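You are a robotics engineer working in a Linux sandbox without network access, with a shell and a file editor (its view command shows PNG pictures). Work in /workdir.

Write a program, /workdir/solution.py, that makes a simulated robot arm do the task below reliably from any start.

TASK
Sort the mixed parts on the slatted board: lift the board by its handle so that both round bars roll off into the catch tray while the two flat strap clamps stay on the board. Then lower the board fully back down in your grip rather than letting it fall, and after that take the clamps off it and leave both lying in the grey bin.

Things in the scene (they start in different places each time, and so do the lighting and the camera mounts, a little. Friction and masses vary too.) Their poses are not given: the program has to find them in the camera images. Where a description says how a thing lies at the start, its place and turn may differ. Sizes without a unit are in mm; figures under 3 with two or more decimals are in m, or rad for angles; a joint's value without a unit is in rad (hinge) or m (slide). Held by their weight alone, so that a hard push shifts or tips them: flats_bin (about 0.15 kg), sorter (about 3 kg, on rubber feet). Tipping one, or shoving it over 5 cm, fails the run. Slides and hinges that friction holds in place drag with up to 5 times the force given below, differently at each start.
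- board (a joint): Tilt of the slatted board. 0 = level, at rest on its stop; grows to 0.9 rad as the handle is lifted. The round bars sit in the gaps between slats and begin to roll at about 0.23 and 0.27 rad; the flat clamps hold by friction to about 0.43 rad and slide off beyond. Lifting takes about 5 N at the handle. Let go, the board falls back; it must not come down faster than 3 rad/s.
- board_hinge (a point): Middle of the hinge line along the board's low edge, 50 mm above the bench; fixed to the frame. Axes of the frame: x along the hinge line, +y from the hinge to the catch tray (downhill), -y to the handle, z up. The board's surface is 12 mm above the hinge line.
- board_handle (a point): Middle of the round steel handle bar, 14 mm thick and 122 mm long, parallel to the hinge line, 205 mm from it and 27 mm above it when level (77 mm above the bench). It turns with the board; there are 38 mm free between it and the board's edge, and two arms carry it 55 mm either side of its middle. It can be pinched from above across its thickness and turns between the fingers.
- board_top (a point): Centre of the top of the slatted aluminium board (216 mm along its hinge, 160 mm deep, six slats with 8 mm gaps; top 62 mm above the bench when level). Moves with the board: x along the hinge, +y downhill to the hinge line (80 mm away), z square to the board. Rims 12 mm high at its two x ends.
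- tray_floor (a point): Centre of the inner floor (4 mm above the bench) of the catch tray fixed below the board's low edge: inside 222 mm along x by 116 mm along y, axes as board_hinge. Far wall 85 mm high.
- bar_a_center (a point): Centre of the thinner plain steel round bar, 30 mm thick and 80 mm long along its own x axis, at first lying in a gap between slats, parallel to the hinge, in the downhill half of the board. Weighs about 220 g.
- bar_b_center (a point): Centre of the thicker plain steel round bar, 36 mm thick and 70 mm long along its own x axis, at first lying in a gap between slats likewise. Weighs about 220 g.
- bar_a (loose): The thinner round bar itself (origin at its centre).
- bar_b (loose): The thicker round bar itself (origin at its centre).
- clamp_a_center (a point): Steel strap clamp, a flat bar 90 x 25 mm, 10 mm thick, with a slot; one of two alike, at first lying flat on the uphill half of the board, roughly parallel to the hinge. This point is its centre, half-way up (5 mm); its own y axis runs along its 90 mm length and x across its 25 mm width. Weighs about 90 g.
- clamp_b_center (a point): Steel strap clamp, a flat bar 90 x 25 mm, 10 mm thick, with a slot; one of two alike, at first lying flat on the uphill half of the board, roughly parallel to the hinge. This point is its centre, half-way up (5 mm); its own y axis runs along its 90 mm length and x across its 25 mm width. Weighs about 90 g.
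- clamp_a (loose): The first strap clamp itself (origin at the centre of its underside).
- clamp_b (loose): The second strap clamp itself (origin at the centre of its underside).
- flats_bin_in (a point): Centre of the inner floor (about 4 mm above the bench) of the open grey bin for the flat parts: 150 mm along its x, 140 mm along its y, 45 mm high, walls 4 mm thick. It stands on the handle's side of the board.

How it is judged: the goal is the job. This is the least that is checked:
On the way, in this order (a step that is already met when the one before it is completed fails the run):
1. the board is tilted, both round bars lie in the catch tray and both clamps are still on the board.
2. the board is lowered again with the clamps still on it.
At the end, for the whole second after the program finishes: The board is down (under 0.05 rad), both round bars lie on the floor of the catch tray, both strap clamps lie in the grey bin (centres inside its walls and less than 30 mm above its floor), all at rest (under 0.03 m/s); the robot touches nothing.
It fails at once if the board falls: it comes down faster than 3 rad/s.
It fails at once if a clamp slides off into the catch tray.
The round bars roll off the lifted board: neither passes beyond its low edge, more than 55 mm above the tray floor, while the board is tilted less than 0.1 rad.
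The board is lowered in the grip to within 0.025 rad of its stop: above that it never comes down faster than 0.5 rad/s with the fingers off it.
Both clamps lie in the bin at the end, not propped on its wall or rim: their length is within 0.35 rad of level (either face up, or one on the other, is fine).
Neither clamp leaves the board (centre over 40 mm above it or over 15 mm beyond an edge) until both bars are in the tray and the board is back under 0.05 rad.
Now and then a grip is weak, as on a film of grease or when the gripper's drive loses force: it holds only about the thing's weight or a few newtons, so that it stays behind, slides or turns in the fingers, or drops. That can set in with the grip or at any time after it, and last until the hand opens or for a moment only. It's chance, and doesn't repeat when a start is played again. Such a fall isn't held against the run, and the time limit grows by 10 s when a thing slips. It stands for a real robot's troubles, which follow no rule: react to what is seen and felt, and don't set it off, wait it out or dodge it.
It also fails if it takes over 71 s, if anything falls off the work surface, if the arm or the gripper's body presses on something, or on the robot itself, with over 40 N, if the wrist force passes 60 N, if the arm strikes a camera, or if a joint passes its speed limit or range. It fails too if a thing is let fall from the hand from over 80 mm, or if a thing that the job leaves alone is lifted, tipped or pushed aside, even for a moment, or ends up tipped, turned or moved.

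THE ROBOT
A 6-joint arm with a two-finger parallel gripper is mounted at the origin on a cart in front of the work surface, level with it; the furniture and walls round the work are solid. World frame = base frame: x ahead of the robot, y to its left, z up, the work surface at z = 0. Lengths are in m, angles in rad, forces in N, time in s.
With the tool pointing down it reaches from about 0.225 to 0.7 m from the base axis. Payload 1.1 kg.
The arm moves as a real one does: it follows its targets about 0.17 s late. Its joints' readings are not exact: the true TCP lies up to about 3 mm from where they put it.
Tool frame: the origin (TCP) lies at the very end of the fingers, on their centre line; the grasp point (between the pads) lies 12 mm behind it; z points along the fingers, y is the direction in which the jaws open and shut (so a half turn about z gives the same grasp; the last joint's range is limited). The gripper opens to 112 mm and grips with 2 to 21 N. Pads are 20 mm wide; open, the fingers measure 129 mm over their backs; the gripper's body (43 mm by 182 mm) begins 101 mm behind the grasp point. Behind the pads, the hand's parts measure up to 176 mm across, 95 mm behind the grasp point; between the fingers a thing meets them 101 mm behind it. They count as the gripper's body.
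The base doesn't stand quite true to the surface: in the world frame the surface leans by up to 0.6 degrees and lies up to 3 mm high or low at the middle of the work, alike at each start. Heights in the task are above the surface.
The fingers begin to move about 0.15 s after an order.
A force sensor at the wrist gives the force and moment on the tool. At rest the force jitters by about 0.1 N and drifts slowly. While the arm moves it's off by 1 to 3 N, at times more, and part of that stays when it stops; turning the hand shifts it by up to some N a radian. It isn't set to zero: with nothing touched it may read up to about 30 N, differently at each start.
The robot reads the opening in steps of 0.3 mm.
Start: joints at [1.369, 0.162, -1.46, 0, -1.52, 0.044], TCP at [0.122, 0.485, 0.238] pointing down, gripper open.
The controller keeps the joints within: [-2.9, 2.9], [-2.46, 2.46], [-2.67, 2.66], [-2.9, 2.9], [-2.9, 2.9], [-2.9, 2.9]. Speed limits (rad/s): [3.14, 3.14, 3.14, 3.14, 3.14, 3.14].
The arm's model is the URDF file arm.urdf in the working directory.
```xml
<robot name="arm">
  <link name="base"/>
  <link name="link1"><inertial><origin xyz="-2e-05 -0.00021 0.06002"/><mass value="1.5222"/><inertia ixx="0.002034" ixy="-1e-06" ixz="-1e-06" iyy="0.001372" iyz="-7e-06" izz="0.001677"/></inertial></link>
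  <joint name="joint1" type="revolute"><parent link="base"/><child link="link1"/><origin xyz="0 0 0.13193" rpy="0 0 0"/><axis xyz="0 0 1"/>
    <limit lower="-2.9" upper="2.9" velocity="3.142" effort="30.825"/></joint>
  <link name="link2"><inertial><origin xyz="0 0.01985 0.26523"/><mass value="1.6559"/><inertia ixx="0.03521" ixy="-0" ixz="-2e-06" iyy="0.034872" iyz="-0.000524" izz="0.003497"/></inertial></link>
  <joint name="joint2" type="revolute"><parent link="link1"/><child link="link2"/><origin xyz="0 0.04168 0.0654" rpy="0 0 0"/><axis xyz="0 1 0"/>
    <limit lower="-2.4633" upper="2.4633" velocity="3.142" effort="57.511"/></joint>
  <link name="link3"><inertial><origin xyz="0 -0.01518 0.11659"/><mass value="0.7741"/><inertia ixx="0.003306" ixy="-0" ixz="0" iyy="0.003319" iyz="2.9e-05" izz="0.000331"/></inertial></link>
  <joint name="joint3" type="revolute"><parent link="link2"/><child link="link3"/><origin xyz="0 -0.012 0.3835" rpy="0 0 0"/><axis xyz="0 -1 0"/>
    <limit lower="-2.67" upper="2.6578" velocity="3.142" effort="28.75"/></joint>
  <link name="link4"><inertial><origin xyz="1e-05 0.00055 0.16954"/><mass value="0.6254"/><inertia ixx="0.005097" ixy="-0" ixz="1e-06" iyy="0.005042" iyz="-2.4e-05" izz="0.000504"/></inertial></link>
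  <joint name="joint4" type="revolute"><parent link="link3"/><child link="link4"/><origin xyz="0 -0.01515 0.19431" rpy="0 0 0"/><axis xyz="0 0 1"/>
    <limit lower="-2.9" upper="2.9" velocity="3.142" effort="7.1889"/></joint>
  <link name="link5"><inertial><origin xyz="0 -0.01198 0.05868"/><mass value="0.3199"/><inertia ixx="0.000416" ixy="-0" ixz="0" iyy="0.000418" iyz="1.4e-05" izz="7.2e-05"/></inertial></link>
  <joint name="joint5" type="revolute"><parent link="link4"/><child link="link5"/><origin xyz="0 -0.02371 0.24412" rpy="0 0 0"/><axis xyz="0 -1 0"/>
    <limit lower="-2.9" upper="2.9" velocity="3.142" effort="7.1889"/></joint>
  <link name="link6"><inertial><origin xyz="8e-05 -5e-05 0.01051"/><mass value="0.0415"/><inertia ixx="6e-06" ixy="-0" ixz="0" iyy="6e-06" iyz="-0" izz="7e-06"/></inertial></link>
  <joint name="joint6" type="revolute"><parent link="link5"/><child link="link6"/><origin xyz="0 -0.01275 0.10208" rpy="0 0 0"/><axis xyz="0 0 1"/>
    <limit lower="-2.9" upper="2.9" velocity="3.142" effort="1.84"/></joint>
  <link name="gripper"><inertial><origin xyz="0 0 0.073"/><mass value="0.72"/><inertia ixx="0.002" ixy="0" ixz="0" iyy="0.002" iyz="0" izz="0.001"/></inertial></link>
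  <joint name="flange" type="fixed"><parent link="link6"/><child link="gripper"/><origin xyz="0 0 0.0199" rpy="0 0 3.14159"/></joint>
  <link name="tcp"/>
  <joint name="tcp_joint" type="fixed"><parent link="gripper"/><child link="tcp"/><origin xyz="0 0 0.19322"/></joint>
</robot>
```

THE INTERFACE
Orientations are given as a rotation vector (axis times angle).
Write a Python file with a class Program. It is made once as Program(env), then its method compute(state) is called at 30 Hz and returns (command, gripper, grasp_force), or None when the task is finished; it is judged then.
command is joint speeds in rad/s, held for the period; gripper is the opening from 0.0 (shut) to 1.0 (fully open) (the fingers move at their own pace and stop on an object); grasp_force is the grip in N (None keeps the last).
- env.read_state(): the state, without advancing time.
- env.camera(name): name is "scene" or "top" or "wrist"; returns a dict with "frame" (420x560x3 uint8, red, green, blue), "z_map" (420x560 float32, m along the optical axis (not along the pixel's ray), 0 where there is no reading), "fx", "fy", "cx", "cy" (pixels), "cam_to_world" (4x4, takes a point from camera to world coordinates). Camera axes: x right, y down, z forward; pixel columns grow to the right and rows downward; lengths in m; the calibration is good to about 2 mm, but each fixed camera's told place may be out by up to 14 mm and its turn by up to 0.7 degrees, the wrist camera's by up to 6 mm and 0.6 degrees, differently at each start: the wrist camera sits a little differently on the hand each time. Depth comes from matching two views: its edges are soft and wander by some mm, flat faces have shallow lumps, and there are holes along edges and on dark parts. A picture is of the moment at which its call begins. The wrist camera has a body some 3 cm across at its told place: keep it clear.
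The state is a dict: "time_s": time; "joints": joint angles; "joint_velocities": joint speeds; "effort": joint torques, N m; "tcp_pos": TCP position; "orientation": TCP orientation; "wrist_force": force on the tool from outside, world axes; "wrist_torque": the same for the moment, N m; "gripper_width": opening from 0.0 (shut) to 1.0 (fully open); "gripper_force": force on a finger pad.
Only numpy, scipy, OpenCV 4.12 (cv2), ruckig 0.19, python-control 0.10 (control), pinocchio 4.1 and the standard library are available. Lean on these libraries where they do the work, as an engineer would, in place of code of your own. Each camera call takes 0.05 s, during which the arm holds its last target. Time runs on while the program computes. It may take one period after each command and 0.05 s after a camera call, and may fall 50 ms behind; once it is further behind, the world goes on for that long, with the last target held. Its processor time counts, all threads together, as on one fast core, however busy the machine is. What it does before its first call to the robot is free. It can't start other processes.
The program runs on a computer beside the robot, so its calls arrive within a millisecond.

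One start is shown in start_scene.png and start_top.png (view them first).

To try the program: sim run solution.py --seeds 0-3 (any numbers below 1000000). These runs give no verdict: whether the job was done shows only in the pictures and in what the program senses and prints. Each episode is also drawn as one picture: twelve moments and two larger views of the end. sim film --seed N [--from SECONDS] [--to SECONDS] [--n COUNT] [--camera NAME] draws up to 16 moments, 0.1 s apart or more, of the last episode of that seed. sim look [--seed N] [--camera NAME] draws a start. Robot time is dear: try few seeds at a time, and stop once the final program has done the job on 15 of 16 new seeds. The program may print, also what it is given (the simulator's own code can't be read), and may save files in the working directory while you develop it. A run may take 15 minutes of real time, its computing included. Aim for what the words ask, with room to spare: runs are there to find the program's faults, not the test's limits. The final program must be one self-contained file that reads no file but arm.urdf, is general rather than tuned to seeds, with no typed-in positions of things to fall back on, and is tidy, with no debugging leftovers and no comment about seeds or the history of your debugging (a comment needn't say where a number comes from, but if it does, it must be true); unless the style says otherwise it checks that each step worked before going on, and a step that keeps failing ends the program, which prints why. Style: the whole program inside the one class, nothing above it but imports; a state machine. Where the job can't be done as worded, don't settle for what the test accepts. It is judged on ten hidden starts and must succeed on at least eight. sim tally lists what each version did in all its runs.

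View /workdir/start_scene.png

View /workdir/start_top.png

```bash
cd /workdir; ls -la; sim --help; cat arm.urdf | head -5; nproc; python3 -c "import matplotlib; print(matplotlib.__version__)"
```

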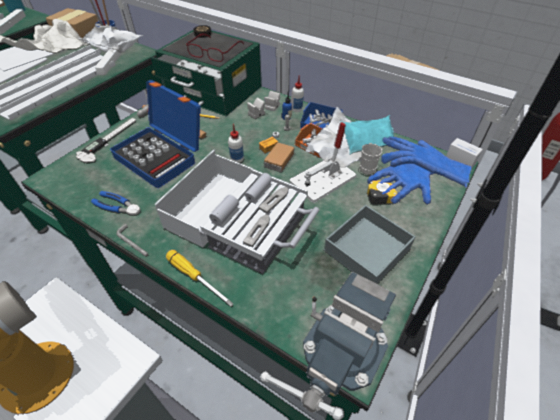

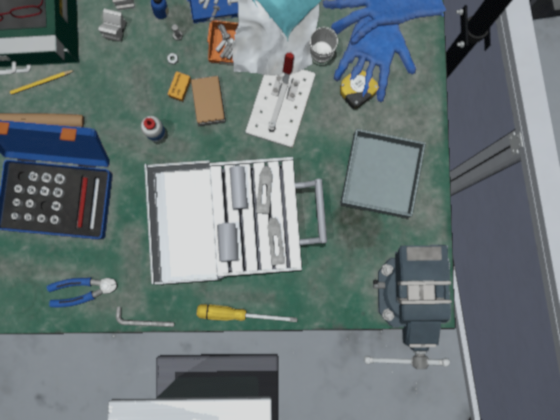

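```text
total 652
drwxr-xr-x  3 agent agent   4096 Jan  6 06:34 .
drwxr-xr-x 23 root  root    4096 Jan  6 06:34 ..
-rw-r--r--  1 agent agent   3012 Jan  1  1970 arm.urdf
drwxr-xr-x  2 agent agent   4096 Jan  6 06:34 pics
-rw-r--r--  1 agent agent 389569 Jan  1  1970 start_scene.png
-rw-r--r--  1 agent agent 254246 Jan  1  1970 start_top.png
usage: sim [-h] {run,look,film,tally} ...

positional arguments:
  {run,look,film,tally}

options:
  -h, --help            show this help message and exit
<robot name="arm">
  <link name="base"/>
  <link name="link1"><inertial><origin xyz="-2e-05 -0.00021 0.06002"/><mass value="1.5222"/><inertia ixx="0.002034" ixy="-1e-06" ixz="-1e-06" iyy="0.001372" iyz="-7e-06" izz="0.001677"/></inertial></link>
  <joint name="joint1" type="revolute"><parent link="base"/><child link="link1"/><origin xyz="0 0 0.13193" rpy="0 0 0"/><axis xyz="0 0 1"/>
    <limit lower="-2.9" upper="2.9" velocity="3.142" effort="30.825"/></joint>
4
3.11.2
```

```bash
cd /workdir; for c in run look film tally; do sim $c --help; done; for s in 1 2 3 4 5 6; do sim look --seed $s --camera top; done; ls pics
```

```text
usage: sim run [-h] [--seeds SEEDS] [--film] program

positional arguments:
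  program

options:
  -h, --help     show this help message and exit
  --seeds SEEDS
  --film
usage: sim look [-h] [--seed SEED] [--camera CAMERA]

options:
  -h, --help       show this help message and exit
  --seed SEED
  --camera CAMERA
usage: sim film [-h] [--seed SEED] [--from START] [--to STOP] [--n N]
                [--camera CAMERA]

options:
  -h, --help       show this help message and exit
  --seed SEED
  --from START
  --to STOP
  --n N
  --camera CAMERA
usage: sim tally [-h] [program]

positional arguments:
  program

options:
  -h, --help  show this help message and exit
picture: /workdir/pics/look_1.png
picture: /workdir/pics/look_2.png
picture: /workdir/pics/look_3.png
picture: /workdir/pics/look_4.png
picture: /workdir/pics/look_5.png
picture: /workdir/pics/look_6.png
look_1.png
look_2.png
look_3.png
look_4.png
look_5.png
look_6.png
```

```bash
cd /workdir; python3 -c "
import cv2,numpy as np
im=[cv2.imread(f'pics/look_{i}.png') for i in range(1,7)]
print(im[0].shape)
cv2.imwrite('m.png',np.vstack([np.hstack(im[:3]),np.hstack(im[3:])]))"
```

View /workdir/m.png

```text
(420, 560, 3)
```

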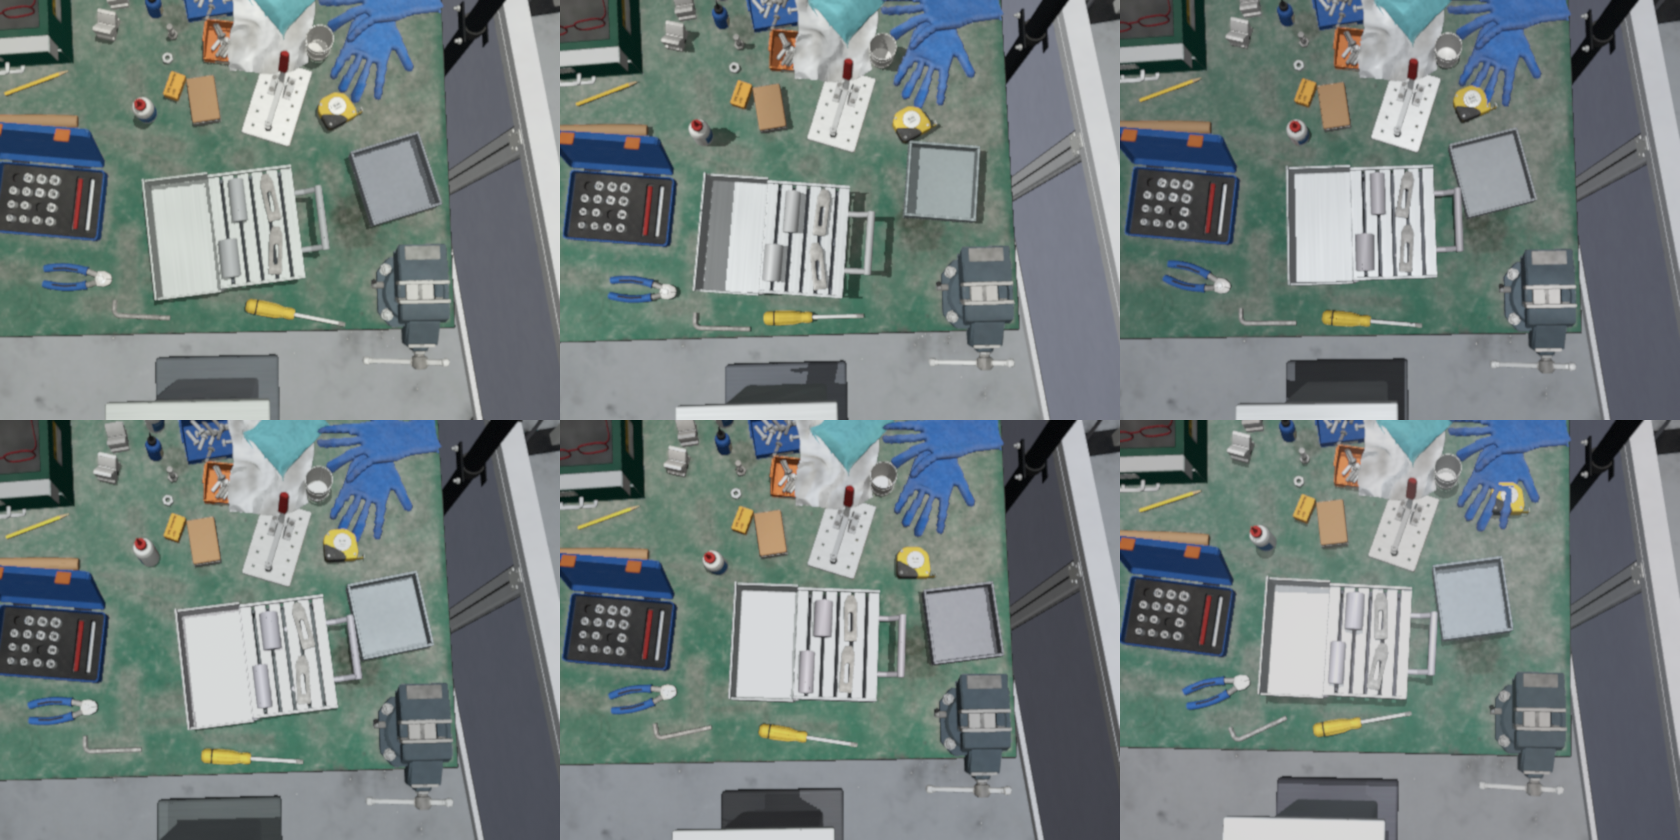

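```bash
cd /workdir; mkdir -p dev; cat > dev/cap0.py <<'E'
import numpy as np, pickle, os
from scipy.spatial.transform import Rotation as R
class Program:
    def __init__(s, env):
        s.env=env
    def compute(s, st):
        d={n:s.env.camera(n) for n in ('top','scene','wrist')}
        d['st']=st
        print(st, os.getcwd())
        T=np.eye(4);T[:3,:3]=R.from_rotvec(st['orientation']).as_matrix();T[:3,3]=st['tcp_pos']
        np.set_printoptions(precision=4,suppress=True)
        print(T, np.linalg.inv(T)@d['wrist']['cam_to_world'])
        for n in ('top','scene','wrist'): print(n,d[n]['fx'],d[n]['cx'],d[n]['cy'],d[n]['cam_to_world'])
        pickle.dump(d,open('dev/c0.pkl','wb'))
        return None
E
sim run dev/cap0.py --seeds 4; ls dev pics
```

```text
seed 4: ran (1.45 s)
  peaks (forces smoothed over 0.04 s; joint_speed as a share of its limit): {'wrist_N': 0.05, 'joint_speed': 0.0}
  printed:
    {'time_s': 0.0, 'joints': array([ 1.37136415,  0.16150078, -1.45996594,  0.00290252, -1.51760866,
            0.04382745]), 'joint_velocities': array([ 2.17512511e-03, -4.12385707e-05, -2.34440909e-04,  7.61175390e-04,
           -8.19647648e-04, -1.27739797e-03]), 'effort': array([-4.73768019e-02, -1.19925270e+01,  9.04597250e+00, -4.43145395e-01,
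           -1.22611850e-01, -3.83675006e-03]), 'tcp_pos': array([0.11971991, 0.48624174, 0.23833026]), 'orientation': array([-2.47167947e+00, -1.93295079e+00, -4.52034216e-05]), 'wrist_force': array([-14.71134351,  -1.16688779,  -4.48648342]), 'wrist_torque': array([ 0.01393573,  0.46342599, -0.14553054]), 'gripper_force': 0.0, 'gripper_width': 1.0012007168458783} /workdir
    [[ 0.241   0.9705 -0.0023  0.1197]
     [ 0.9705 -0.241   0.003   0.4862]
     [ 0.0024 -0.003  -1.      0.2383]
     [ 0.      0.      0.      1.    ]] [[-0.0002 -0.9739 -0.227   0.066 ]
     [ 1.     -0.0001 -0.0002  0.013 ]
     [ 0.0002 -0.227   0.9739 -0.173 ]
     [ 0.      0.      0.      1.    ]]
    top 695.6303560640574 282.3321068315732 217.10238603062857 [[-0.038  -0.9925  0.116   0.3754]
     [-0.9993  0.0375 -0.0061 -0.1788]
     [ 0.0017 -0.1162 -0.9932  1.3702]
     [ 0.      0.      0.      1.    ]]
    scene 376.38637882172804 282.6675079949432 205.54092421910207 [[ 0.5738 -0.626   0.5281  0.0659]
     [-0.819  -0.4359  0.3731 -0.5059]
     [-0.0034 -0.6466 -0.7628  0.726 ]
     [ 0.      0.      0.      1.    ]]
    wrist 410.55706107220067 277.98037239801374 211.79462278756242 [[ 0.9705 -0.2343 -0.0572  0.1487]
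     [-0.2412 -0.9458 -0.2173  0.5466]
     [-0.0032  0.2247 -0.9744  0.4114]
     [ 0.      0.      0.      1.    ]]
1 run
dev:
c0.pkl
cap0.py

pics:
look_1.png
look_2.png
look_3.png
look_4.png
look_5.png
look_6.png
```

```bash
cd /workdir; cat > dev/cap1.py <<'E'
import numpy as np, pickle, os, time, pinocchio as pin
from scipy.spatial.transform import Rotation as R
class Program:
    def __init__(s, env):
        s.env=env; s.m=pin.buildModelFromUrdf('arm.urdf'); s.d=s.m.createData(); s.f=s.m.getFrameId('tcp'); s.g=None; s.w=1.0; s.log=[]
    def ik(s,p,yaw,q):
        Rt=R.from_euler('z',yaw).as_matrix()@np.diag([1,-1,-1.]); q=q.copy()
        for i in range(50):
            J=pin.computeFrameJacobian(s.m,s.d,q,s.f,pin.LOCAL_WORLD_ALIGNED); pin.framesForwardKinematics(s.m,s.d,q); T=s.d.oMf[s.f]
            e=np.r_[p-T.translation,pin.log3(Rt@T.rotation.T)]
            dq=np.linalg.solve(J,e); q+=dq*min(1,0.3/np.abs(dq).max().clip(1e-9))
        return q
    def go(s,p,yaw,T):
        q1=s.ik(np.array(p),yaw,s.q); q0=s.q.copy(); n=int(T*30)
        for i in range(1,n+1):
            u=i/n; q=q0+(q1-q0)*(10*u**3-15*u**4+6*u**5); v=(q-s.q)*30; s.q=q; yield v
        for i in range(18): yield np.zeros(6)
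        print(p,s.st['tcp_pos'],s.st['joints']-s.q,s.st['wrist_force'])
    def run(s):
        s.q=s.st['joints'].copy(); d={}
        for n in ('top','scene','wrist'): d[n]=s.env.camera(n)
        yield np.zeros(6)
        d['top2']=s.env.camera('top')
        yield from s.go([.42,-.17,.24],0,2.5)
        d['w1']=s.env.camera('wrist'); d['w1']['st']=s.st; d['top3']=s.env.camera('top');d['scene3']=s.env.camera('scene')
        s.w=0.36
        yield from s.go([.42,-.19,.15],0,1)
        d['w2']=s.env.camera('wrist'); d['w2']['st']=s.st
        s.w=0.0
        yield from s.go([.47,-.37,.2],0,1.2)
        d['w3']=s.env.camera('wrist'); d['w3']['st']=s.st
        d['log']=s.log
        pickle.dump(d,open('dev/d%d.pkl'%len([f for f in os.listdir('dev') if f[0]=='d']),'wb'))
    def compute(s, st):
        s.st=st
        if s.g is None: s.g=s.run()
        v=next(s.g,None)
        s.log.append((st,s.q.copy(),s.w))
        return None if v is None else (v,s.w,10)
E
sim run dev/cap1.py --seeds 3; sim run dev/cap1.py --seeds 4; sim run dev/cap1.py --seeds 2; ls dev pics
```

```text
seed 3: ran (8.28 s)
  peaks (forces smoothed over 0.04 s; joint_speed as a share of its limit): {'wrist_N': 1.12, 'joint_speed': 0.41}
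  printed:
    [0.42, -0.17, 0.24] [ 0.41843725 -0.17164874  0.24018893] [-2.67402192e-03 -4.55390279e-05  1.50758082e-04 -2.74635117e-03
     -2.93154735e-03  2.28273191e-04] [ 6.1420405  -0.67346297  0.32482698]
    [0.42, -0.19, 0.15] [ 0.41829641 -0.19208275  0.15023945] [-3.44673771e-03 -9.73873306e-05  1.86410885e-04 -3.21599028e-03
     -2.69764325e-03  3.34974071e-05] [ 5.90137905 -0.66372465  0.22992554]
    [0.47, -0.37, 0.2] [ 0.46759181 -0.37115918  0.20014481] [-2.44275553e-03 -1.30974243e-04 -9.34128244e-05 -2.85740425e-03
     -3.74219421e-03 -4.38235249e-04] [ 6.02213366 -0.36887348  0.37538019]
seed 3 drawn, picture: /workdir/pics/film_2_3.png
1 run
seed 4: ran (8.28 s)
  peaks (forces smoothed over 0.04 s; joint_speed as a share of its limit): {'wrist_N': 1.12, 'joint_speed': 0.41}
  printed:
    [0.42, -0.17, 0.24] [ 0.41842511 -0.17164807  0.24018193] [-2.67143792e-03 -6.12280889e-05  1.17288029e-04 -2.76086309e-03
     -2.93059229e-03  2.37425915e-04] [-1.43433929e+01  8.83288504e-03 -4.28974149e+00]
    [0.42, -0.19, 0.15] [ 0.4182997  -0.19208444  0.15023698] [-3.43329477e-03 -9.05726742e-05  1.86154452e-04 -3.23743505e-03
     -2.68625141e-03  2.76987450e-05] [-14.40881292   0.14224218  -4.63396864]
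    [0.47, -0.37, 0.2] [ 0.46758711 -0.3711596   0.20013248] [-0.00244676 -0.00012057 -0.00010764 -0.00285973 -0.00373766 -0.00043782] [-14.17498163   0.13234686  -4.51198749]
seed 4 drawn, picture: /workdir/pics/film_3_4.png
1 run
seed 2: ran (8.28 s)
  peaks (forces smoothed over 0.04 s; joint_speed as a share of its limit): {'wrist_N': 1.12, 'joint_speed': 0.41}
  printed:
    [0.42, -0.17, 0.24] [ 0.41843993 -0.17165368  0.24019119] [-2.68498012e-03 -5.89071301e-05  1.42484995e-04 -2.74258136e-03
     -2.90674860e-03  2.16361735e-04] [ -0.92750012  -4.84231784 -18.15622301]
    [0.42, -0.19, 0.15] [ 0.41830536 -0.19208047  0.15024213] [-3.43303805e-03 -1.08003148e-04  1.81001743e-04 -3.21882391e-03
     -2.66928312e-03  8.50050334e-06] [ -0.75622797  -5.0223099  -18.24689447]
    [0.47, -0.37, 0.2] [ 0.46757736 -0.37116794  0.20015259] [-2.47075128e-03 -1.47398402e-04 -9.77683310e-05 -2.85391605e-03
     -3.75576327e-03 -4.29849788e-04] [ -0.86841105  -4.98873419 -18.03313109]
seed 2 drawn, picture: /workdir/pics/film_4_2.png
1 run
dev:
c0.pkl
cap0.py
cap1.py
d0.pkl
d1.pkl
d2.pkl

pics:
film_2_3.png
film_3_4.png
film_4_2.png
look_1.png
look_2.png
look_3.png
look_4.png
look_5.png
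look_6.png
```

```bash
cd /workdir; cat > dev/v.py <<'E'
import pickle,numpy as np,cv2
def cloud(c):
    z=c['z_map'];v,u=np.indices(z.shape)
    P=np.dstack([(u-c['cx'])/c['fx']*z,(v-c['cy'])/c['fy']*z,z]);T=c['cam_to_world']
    P=P@T[:3,:3].T+T[:3,3];P[z==0]=np.nan;return P
def hm(c,lo=-.01,hi=.11):
    h=cloud(c)[...,2];im=cv2.applyColorMap((np.nan_to_num((h-lo)/(hi-lo)).clip(0,1)*255).astype('u1'),cv2.COLORMAP_TURBO);im[np.isnan(h)]=0;return im
if __name__=='__main__':
  for k in (0,2):
    d=pickle.load(open(f'dev/d{k}.pkl','rb'))
    ns=['top','w1','w2','w3']
    cv2.imwrite(f'm{k}.png',np.vstack([np.hstack([d[n]['frame'][...,::-1] for n in ns]),np.hstack([hm(d[n]) for n in ns])]))
E
python3 dev/v.py
```

View /workdir/m0.png

View /workdir/m2.png

View /workdir/pics/film_2_3.png

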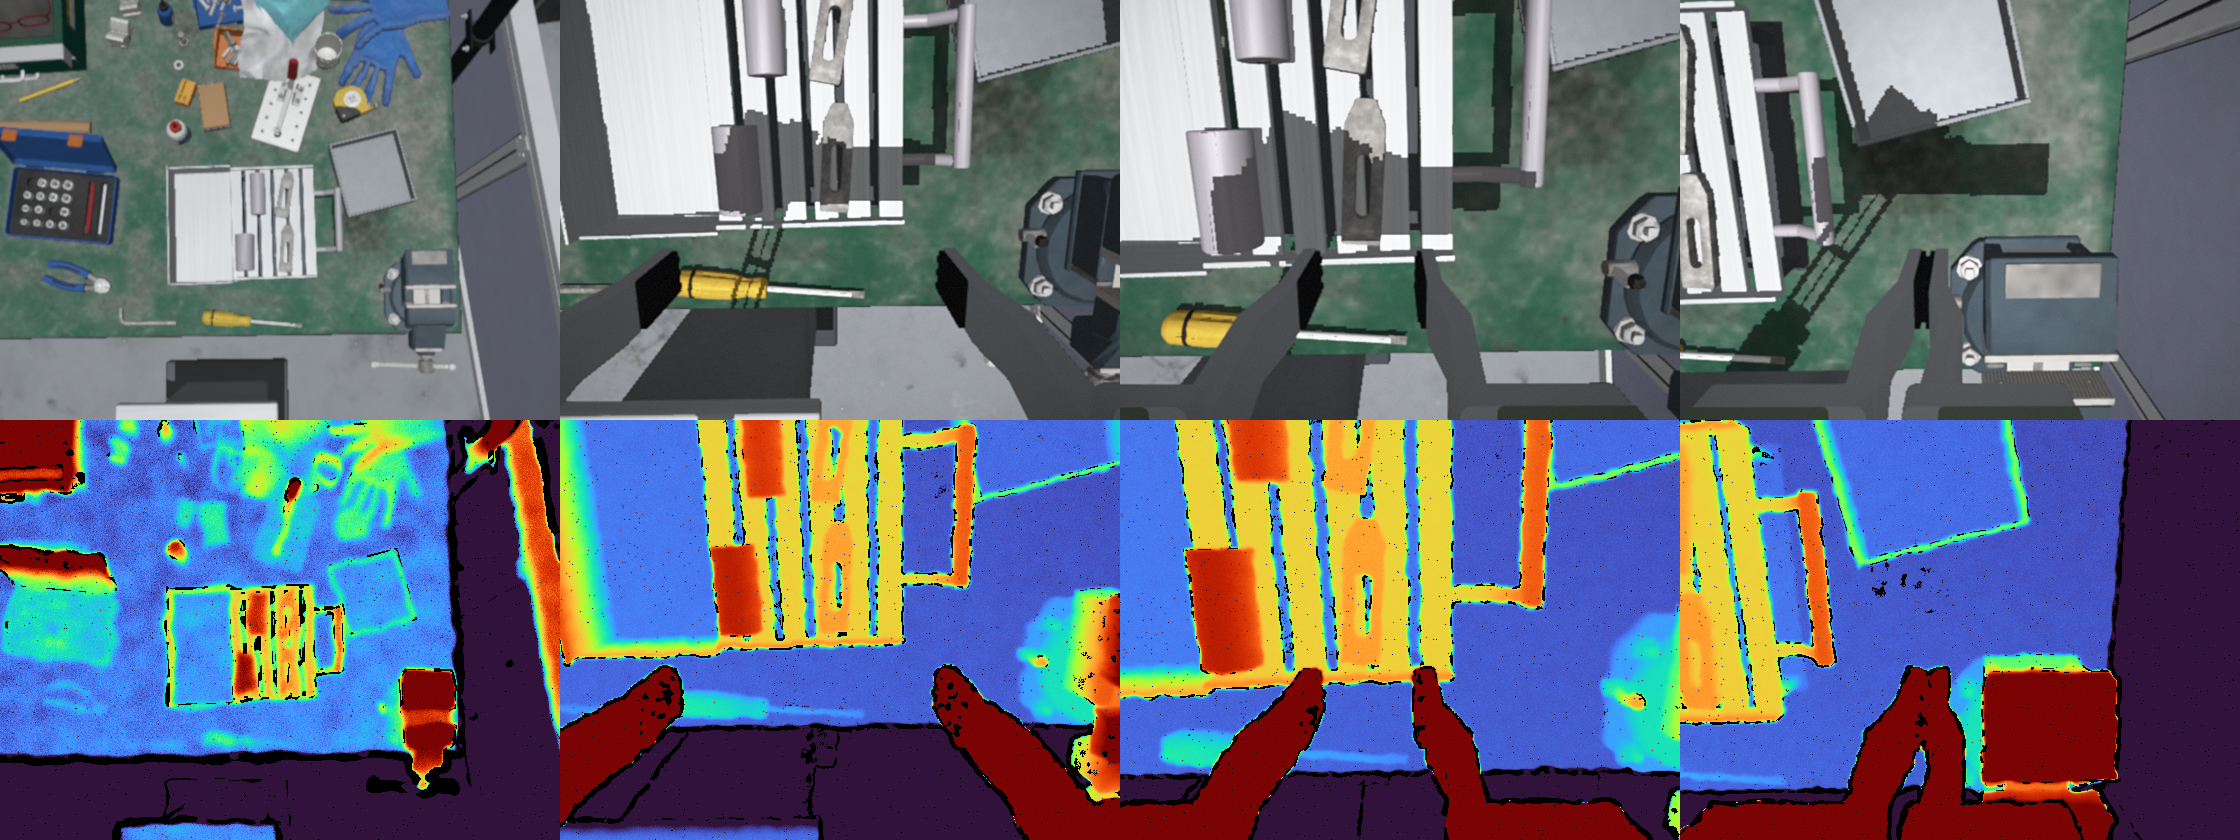

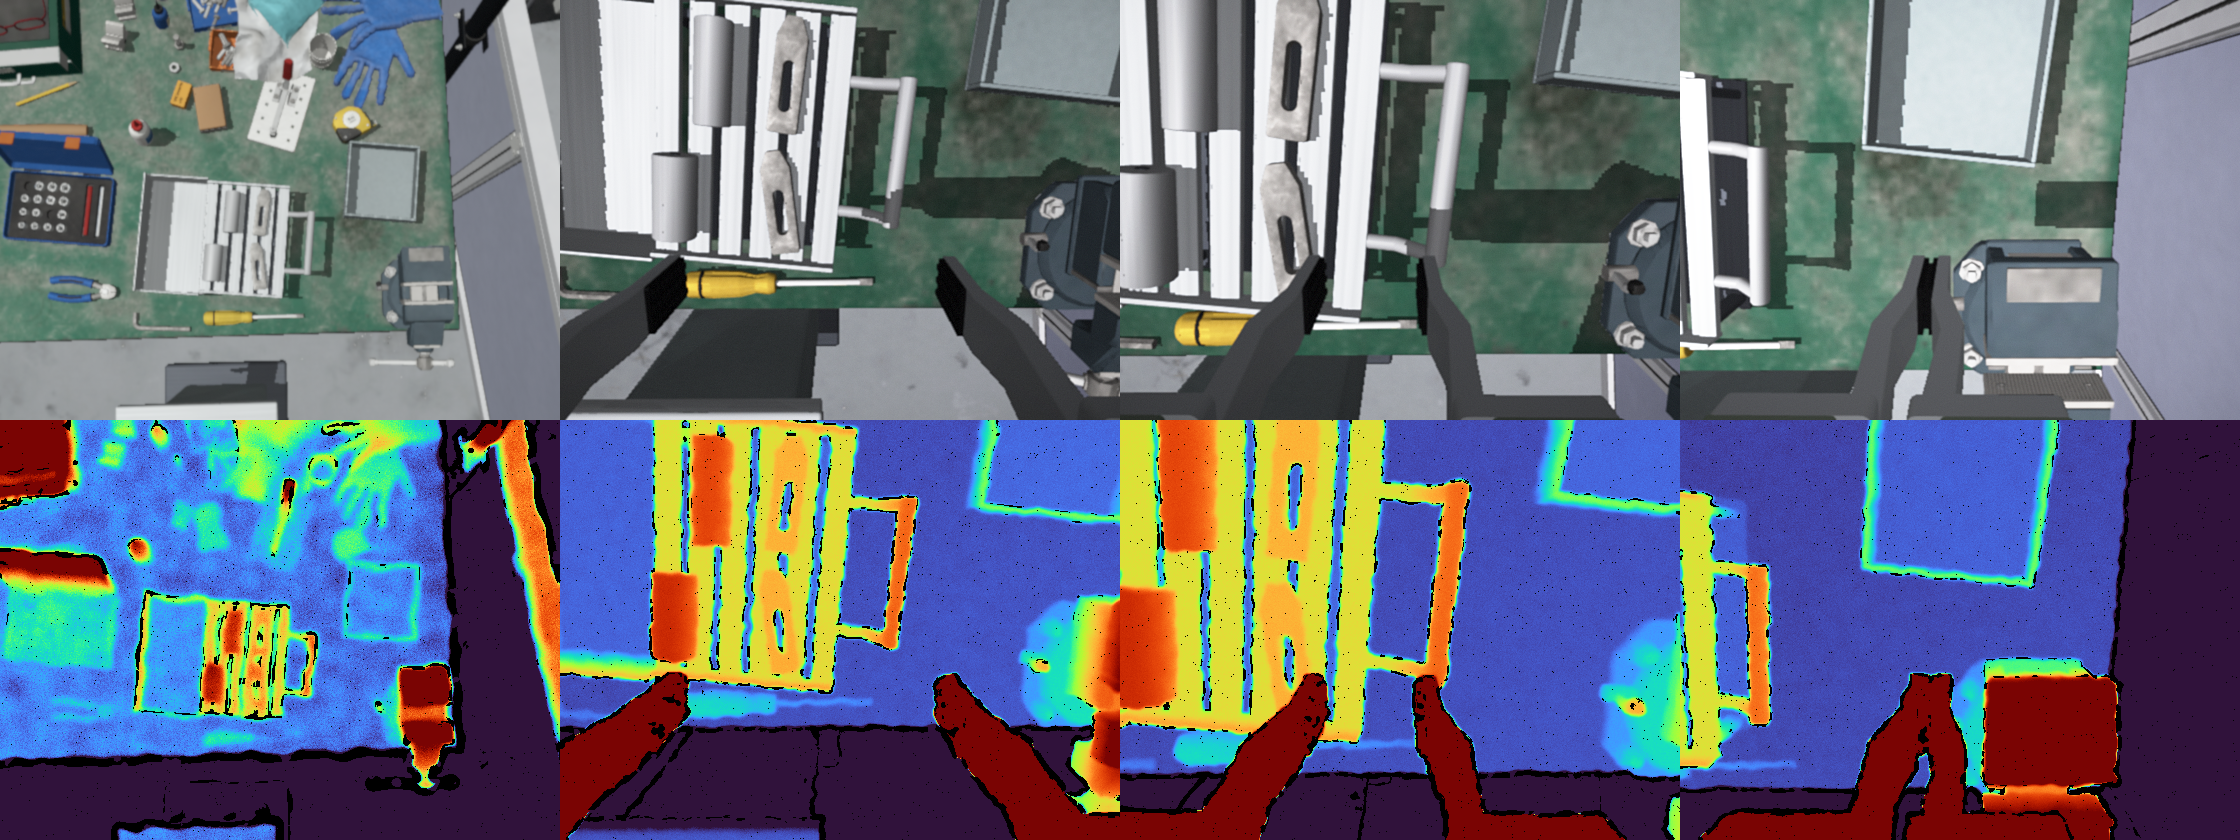

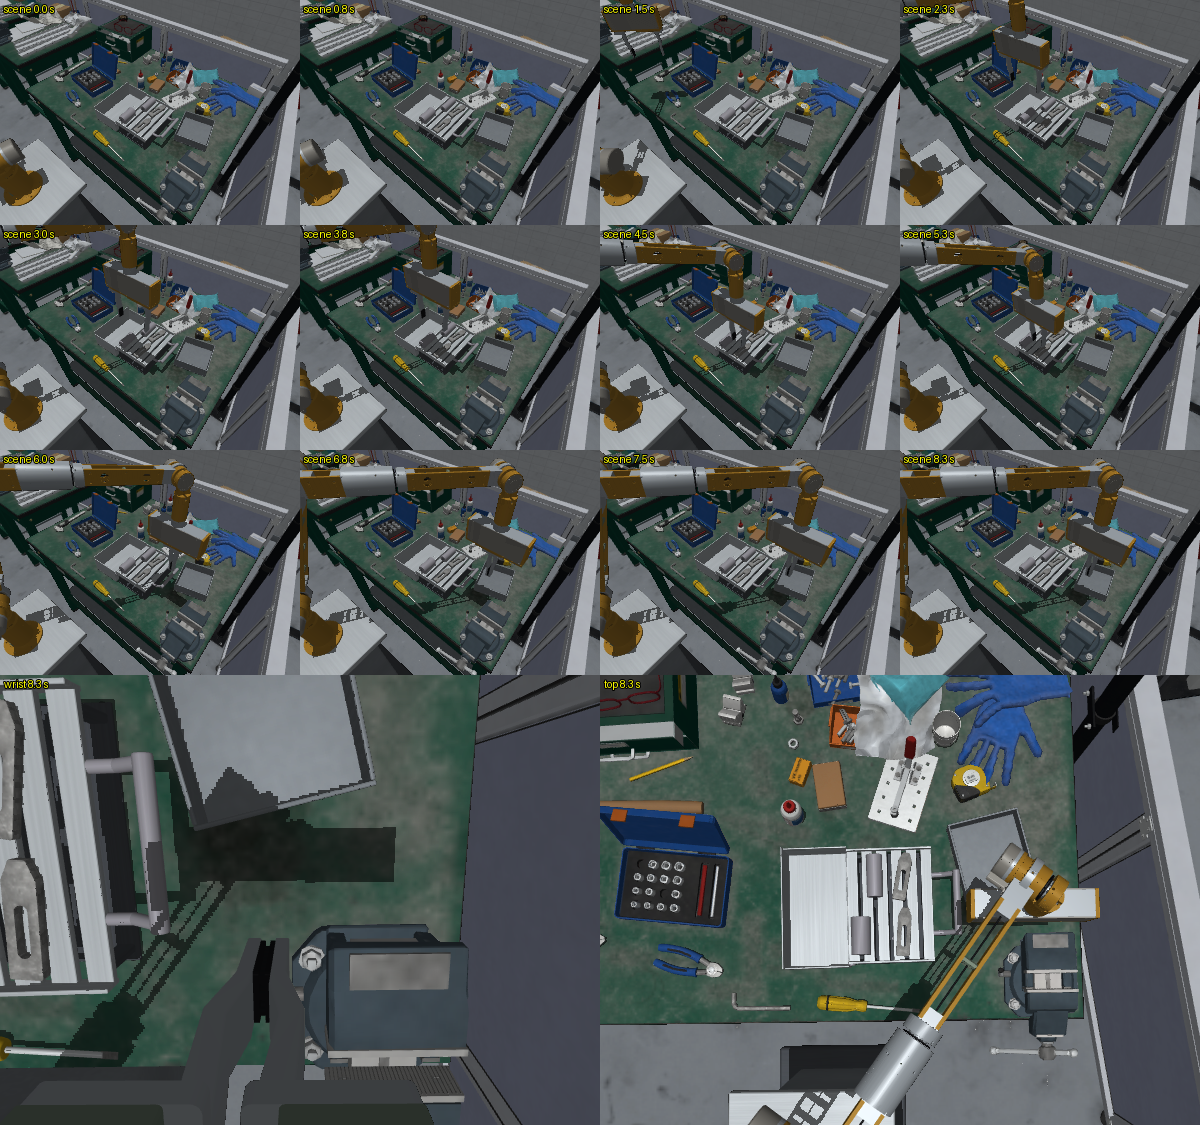

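```bash
cd /workdir; cat > dev/v2.py <<'E'
import sys;sys.path.insert(0,'dev')
from v import *
import matplotlib;matplotlib.use('Agg');import matplotlib.pyplot as plt
from scipy.spatial.transform import Rotation as R
np.set_printoptions(precision=4,suppress=True)
f,ax=plt.subplots(3,4,figsize=(22,15))
for k in range(3):
    d=pickle.load(open(f'dev/d{k}.pkl','rb'))
    for n in('w1','w2','w3'):
        c=d[n];st=c['st'];Rm=R.from_rotvec(st['orientation']).as_matrix()
        T=np.eye(4);T[:3,:3]=Rm;T[:3,3]=st['tcp_pos'];print(k,n,(np.linalg.inv(T)@c['cam_to_world'])[:3].ravel(),st['gripper_width'])
        P=(cloud(c)-st['tcp_pos'])@Rm;P=P[P[...,2]<.02]*1000
        if n=='w2':
            ax[k,0].scatter(P[:,1],-P[:,2],c=P[:,0],s=2,vmin=-15,vmax=20);ax[k,0].set_aspect(1);ax[k,0].grid()
        Q=P[(P[:,2]>-45)&(P[:,1]>0)]
        ax[k,1].scatter(Q[:,0],-Q[:,2],s=1);ax[k,1].set_aspect(1);ax[k,1].grid(True)
    for j,n in((2,'top'),(3,'w1')):
        P=cloud(d[n]).reshape(-1,3)*1000;P=P[(abs(P[:,0]-450)<200)&(abs(P[:,1]+200)<330)&(abs(P[:,2])<130)]
        ax[k,j].scatter(-P[:,1],P[:,0],c=P[:,2],s=2,cmap='turbo',vmin=-10,vmax=110);ax[k,j].set_aspect(1);ax[k,j].grid()
plt.tight_layout();plt.savefig('m.png',dpi=90)
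L=d['log'];t=np.array([l[0]['time_s'] for l in L]);q=np.array([l[0]['joints'] for l in L]);qc=np.array([l[1] for l in L])
f,ax=plt.subplots(3,1,figsize=(14,12));ax[0].plot(t,q-qc);ax[0].set_ylim(-.02,.02);ax[1].plot(t,[l[0]['wrist_force']-L[0][0]['wrist_force'] for l in L]);ax[2].plot(t,[(l[0]['gripper_width'],l[2],l[0]['gripper_force']/20) for l in L]);[a.grid() for a in ax];plt.savefig('m2.png')
E
python3 dev/v2.py
```

View /workdir/m.png

View /workdir/m2.png

```text
0 w1 [-0.0002 -0.9739 -0.2271  0.066   1.     -0.0001 -0.0002  0.013   0.0002
 -0.2271  0.9739 -0.173 ] 1.0012007168458783
0 w2 [-0.0002 -0.9739 -0.2271  0.066   1.     -0.0001 -0.0002  0.013   0.0001
 -0.2271  0.9739 -0.173 ] 0.36066308243727596
0 w3 [-0.0002 -0.9739 -0.2271  0.066   1.     -0.0001 -0.0002  0.013   0.0001
 -0.2271  0.9739 -0.173 ] 0.0028853046594982078
1 w1 [-0.0002 -0.9739 -0.2271  0.066   1.     -0.0001 -0.0002  0.013   0.0001
 -0.2271  0.9739 -0.173 ] 1.0012007168458783
1 w2 [-0.0002 -0.9739 -0.2271  0.066   1.     -0.0001 -0.0002  0.013   0.0001
 -0.2271  0.9739 -0.173 ] 0.36066308243727596
1 w3 [-0.0002 -0.9739 -0.2271  0.066   1.     -0.0002 -0.0002  0.013   0.0001
 -0.2271  0.9739 -0.173 ] 0.0028853046594982078
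2 w1 [-0.0002 -0.9739 -0.2271  0.066   1.     -0.0001 -0.0002  0.013   0.0001
 -0.2271  0.9739 -0.173 ] 1.0012007168458783
2 w2 [-0.0002 -0.9739 -0.2271  0.066   1.     -0.0002 -0.0002  0.013   0.0001
 -0.2271  0.9739 -0.173 ] 0.36066308243727596
2 w3 [-0.0002 -0.9739 -0.2271  0.066   1.     -0.0001 -0.0002  0.013   0.0001
 -0.2271  0.9739 -0.173 ] 0.0028853046594982078
```

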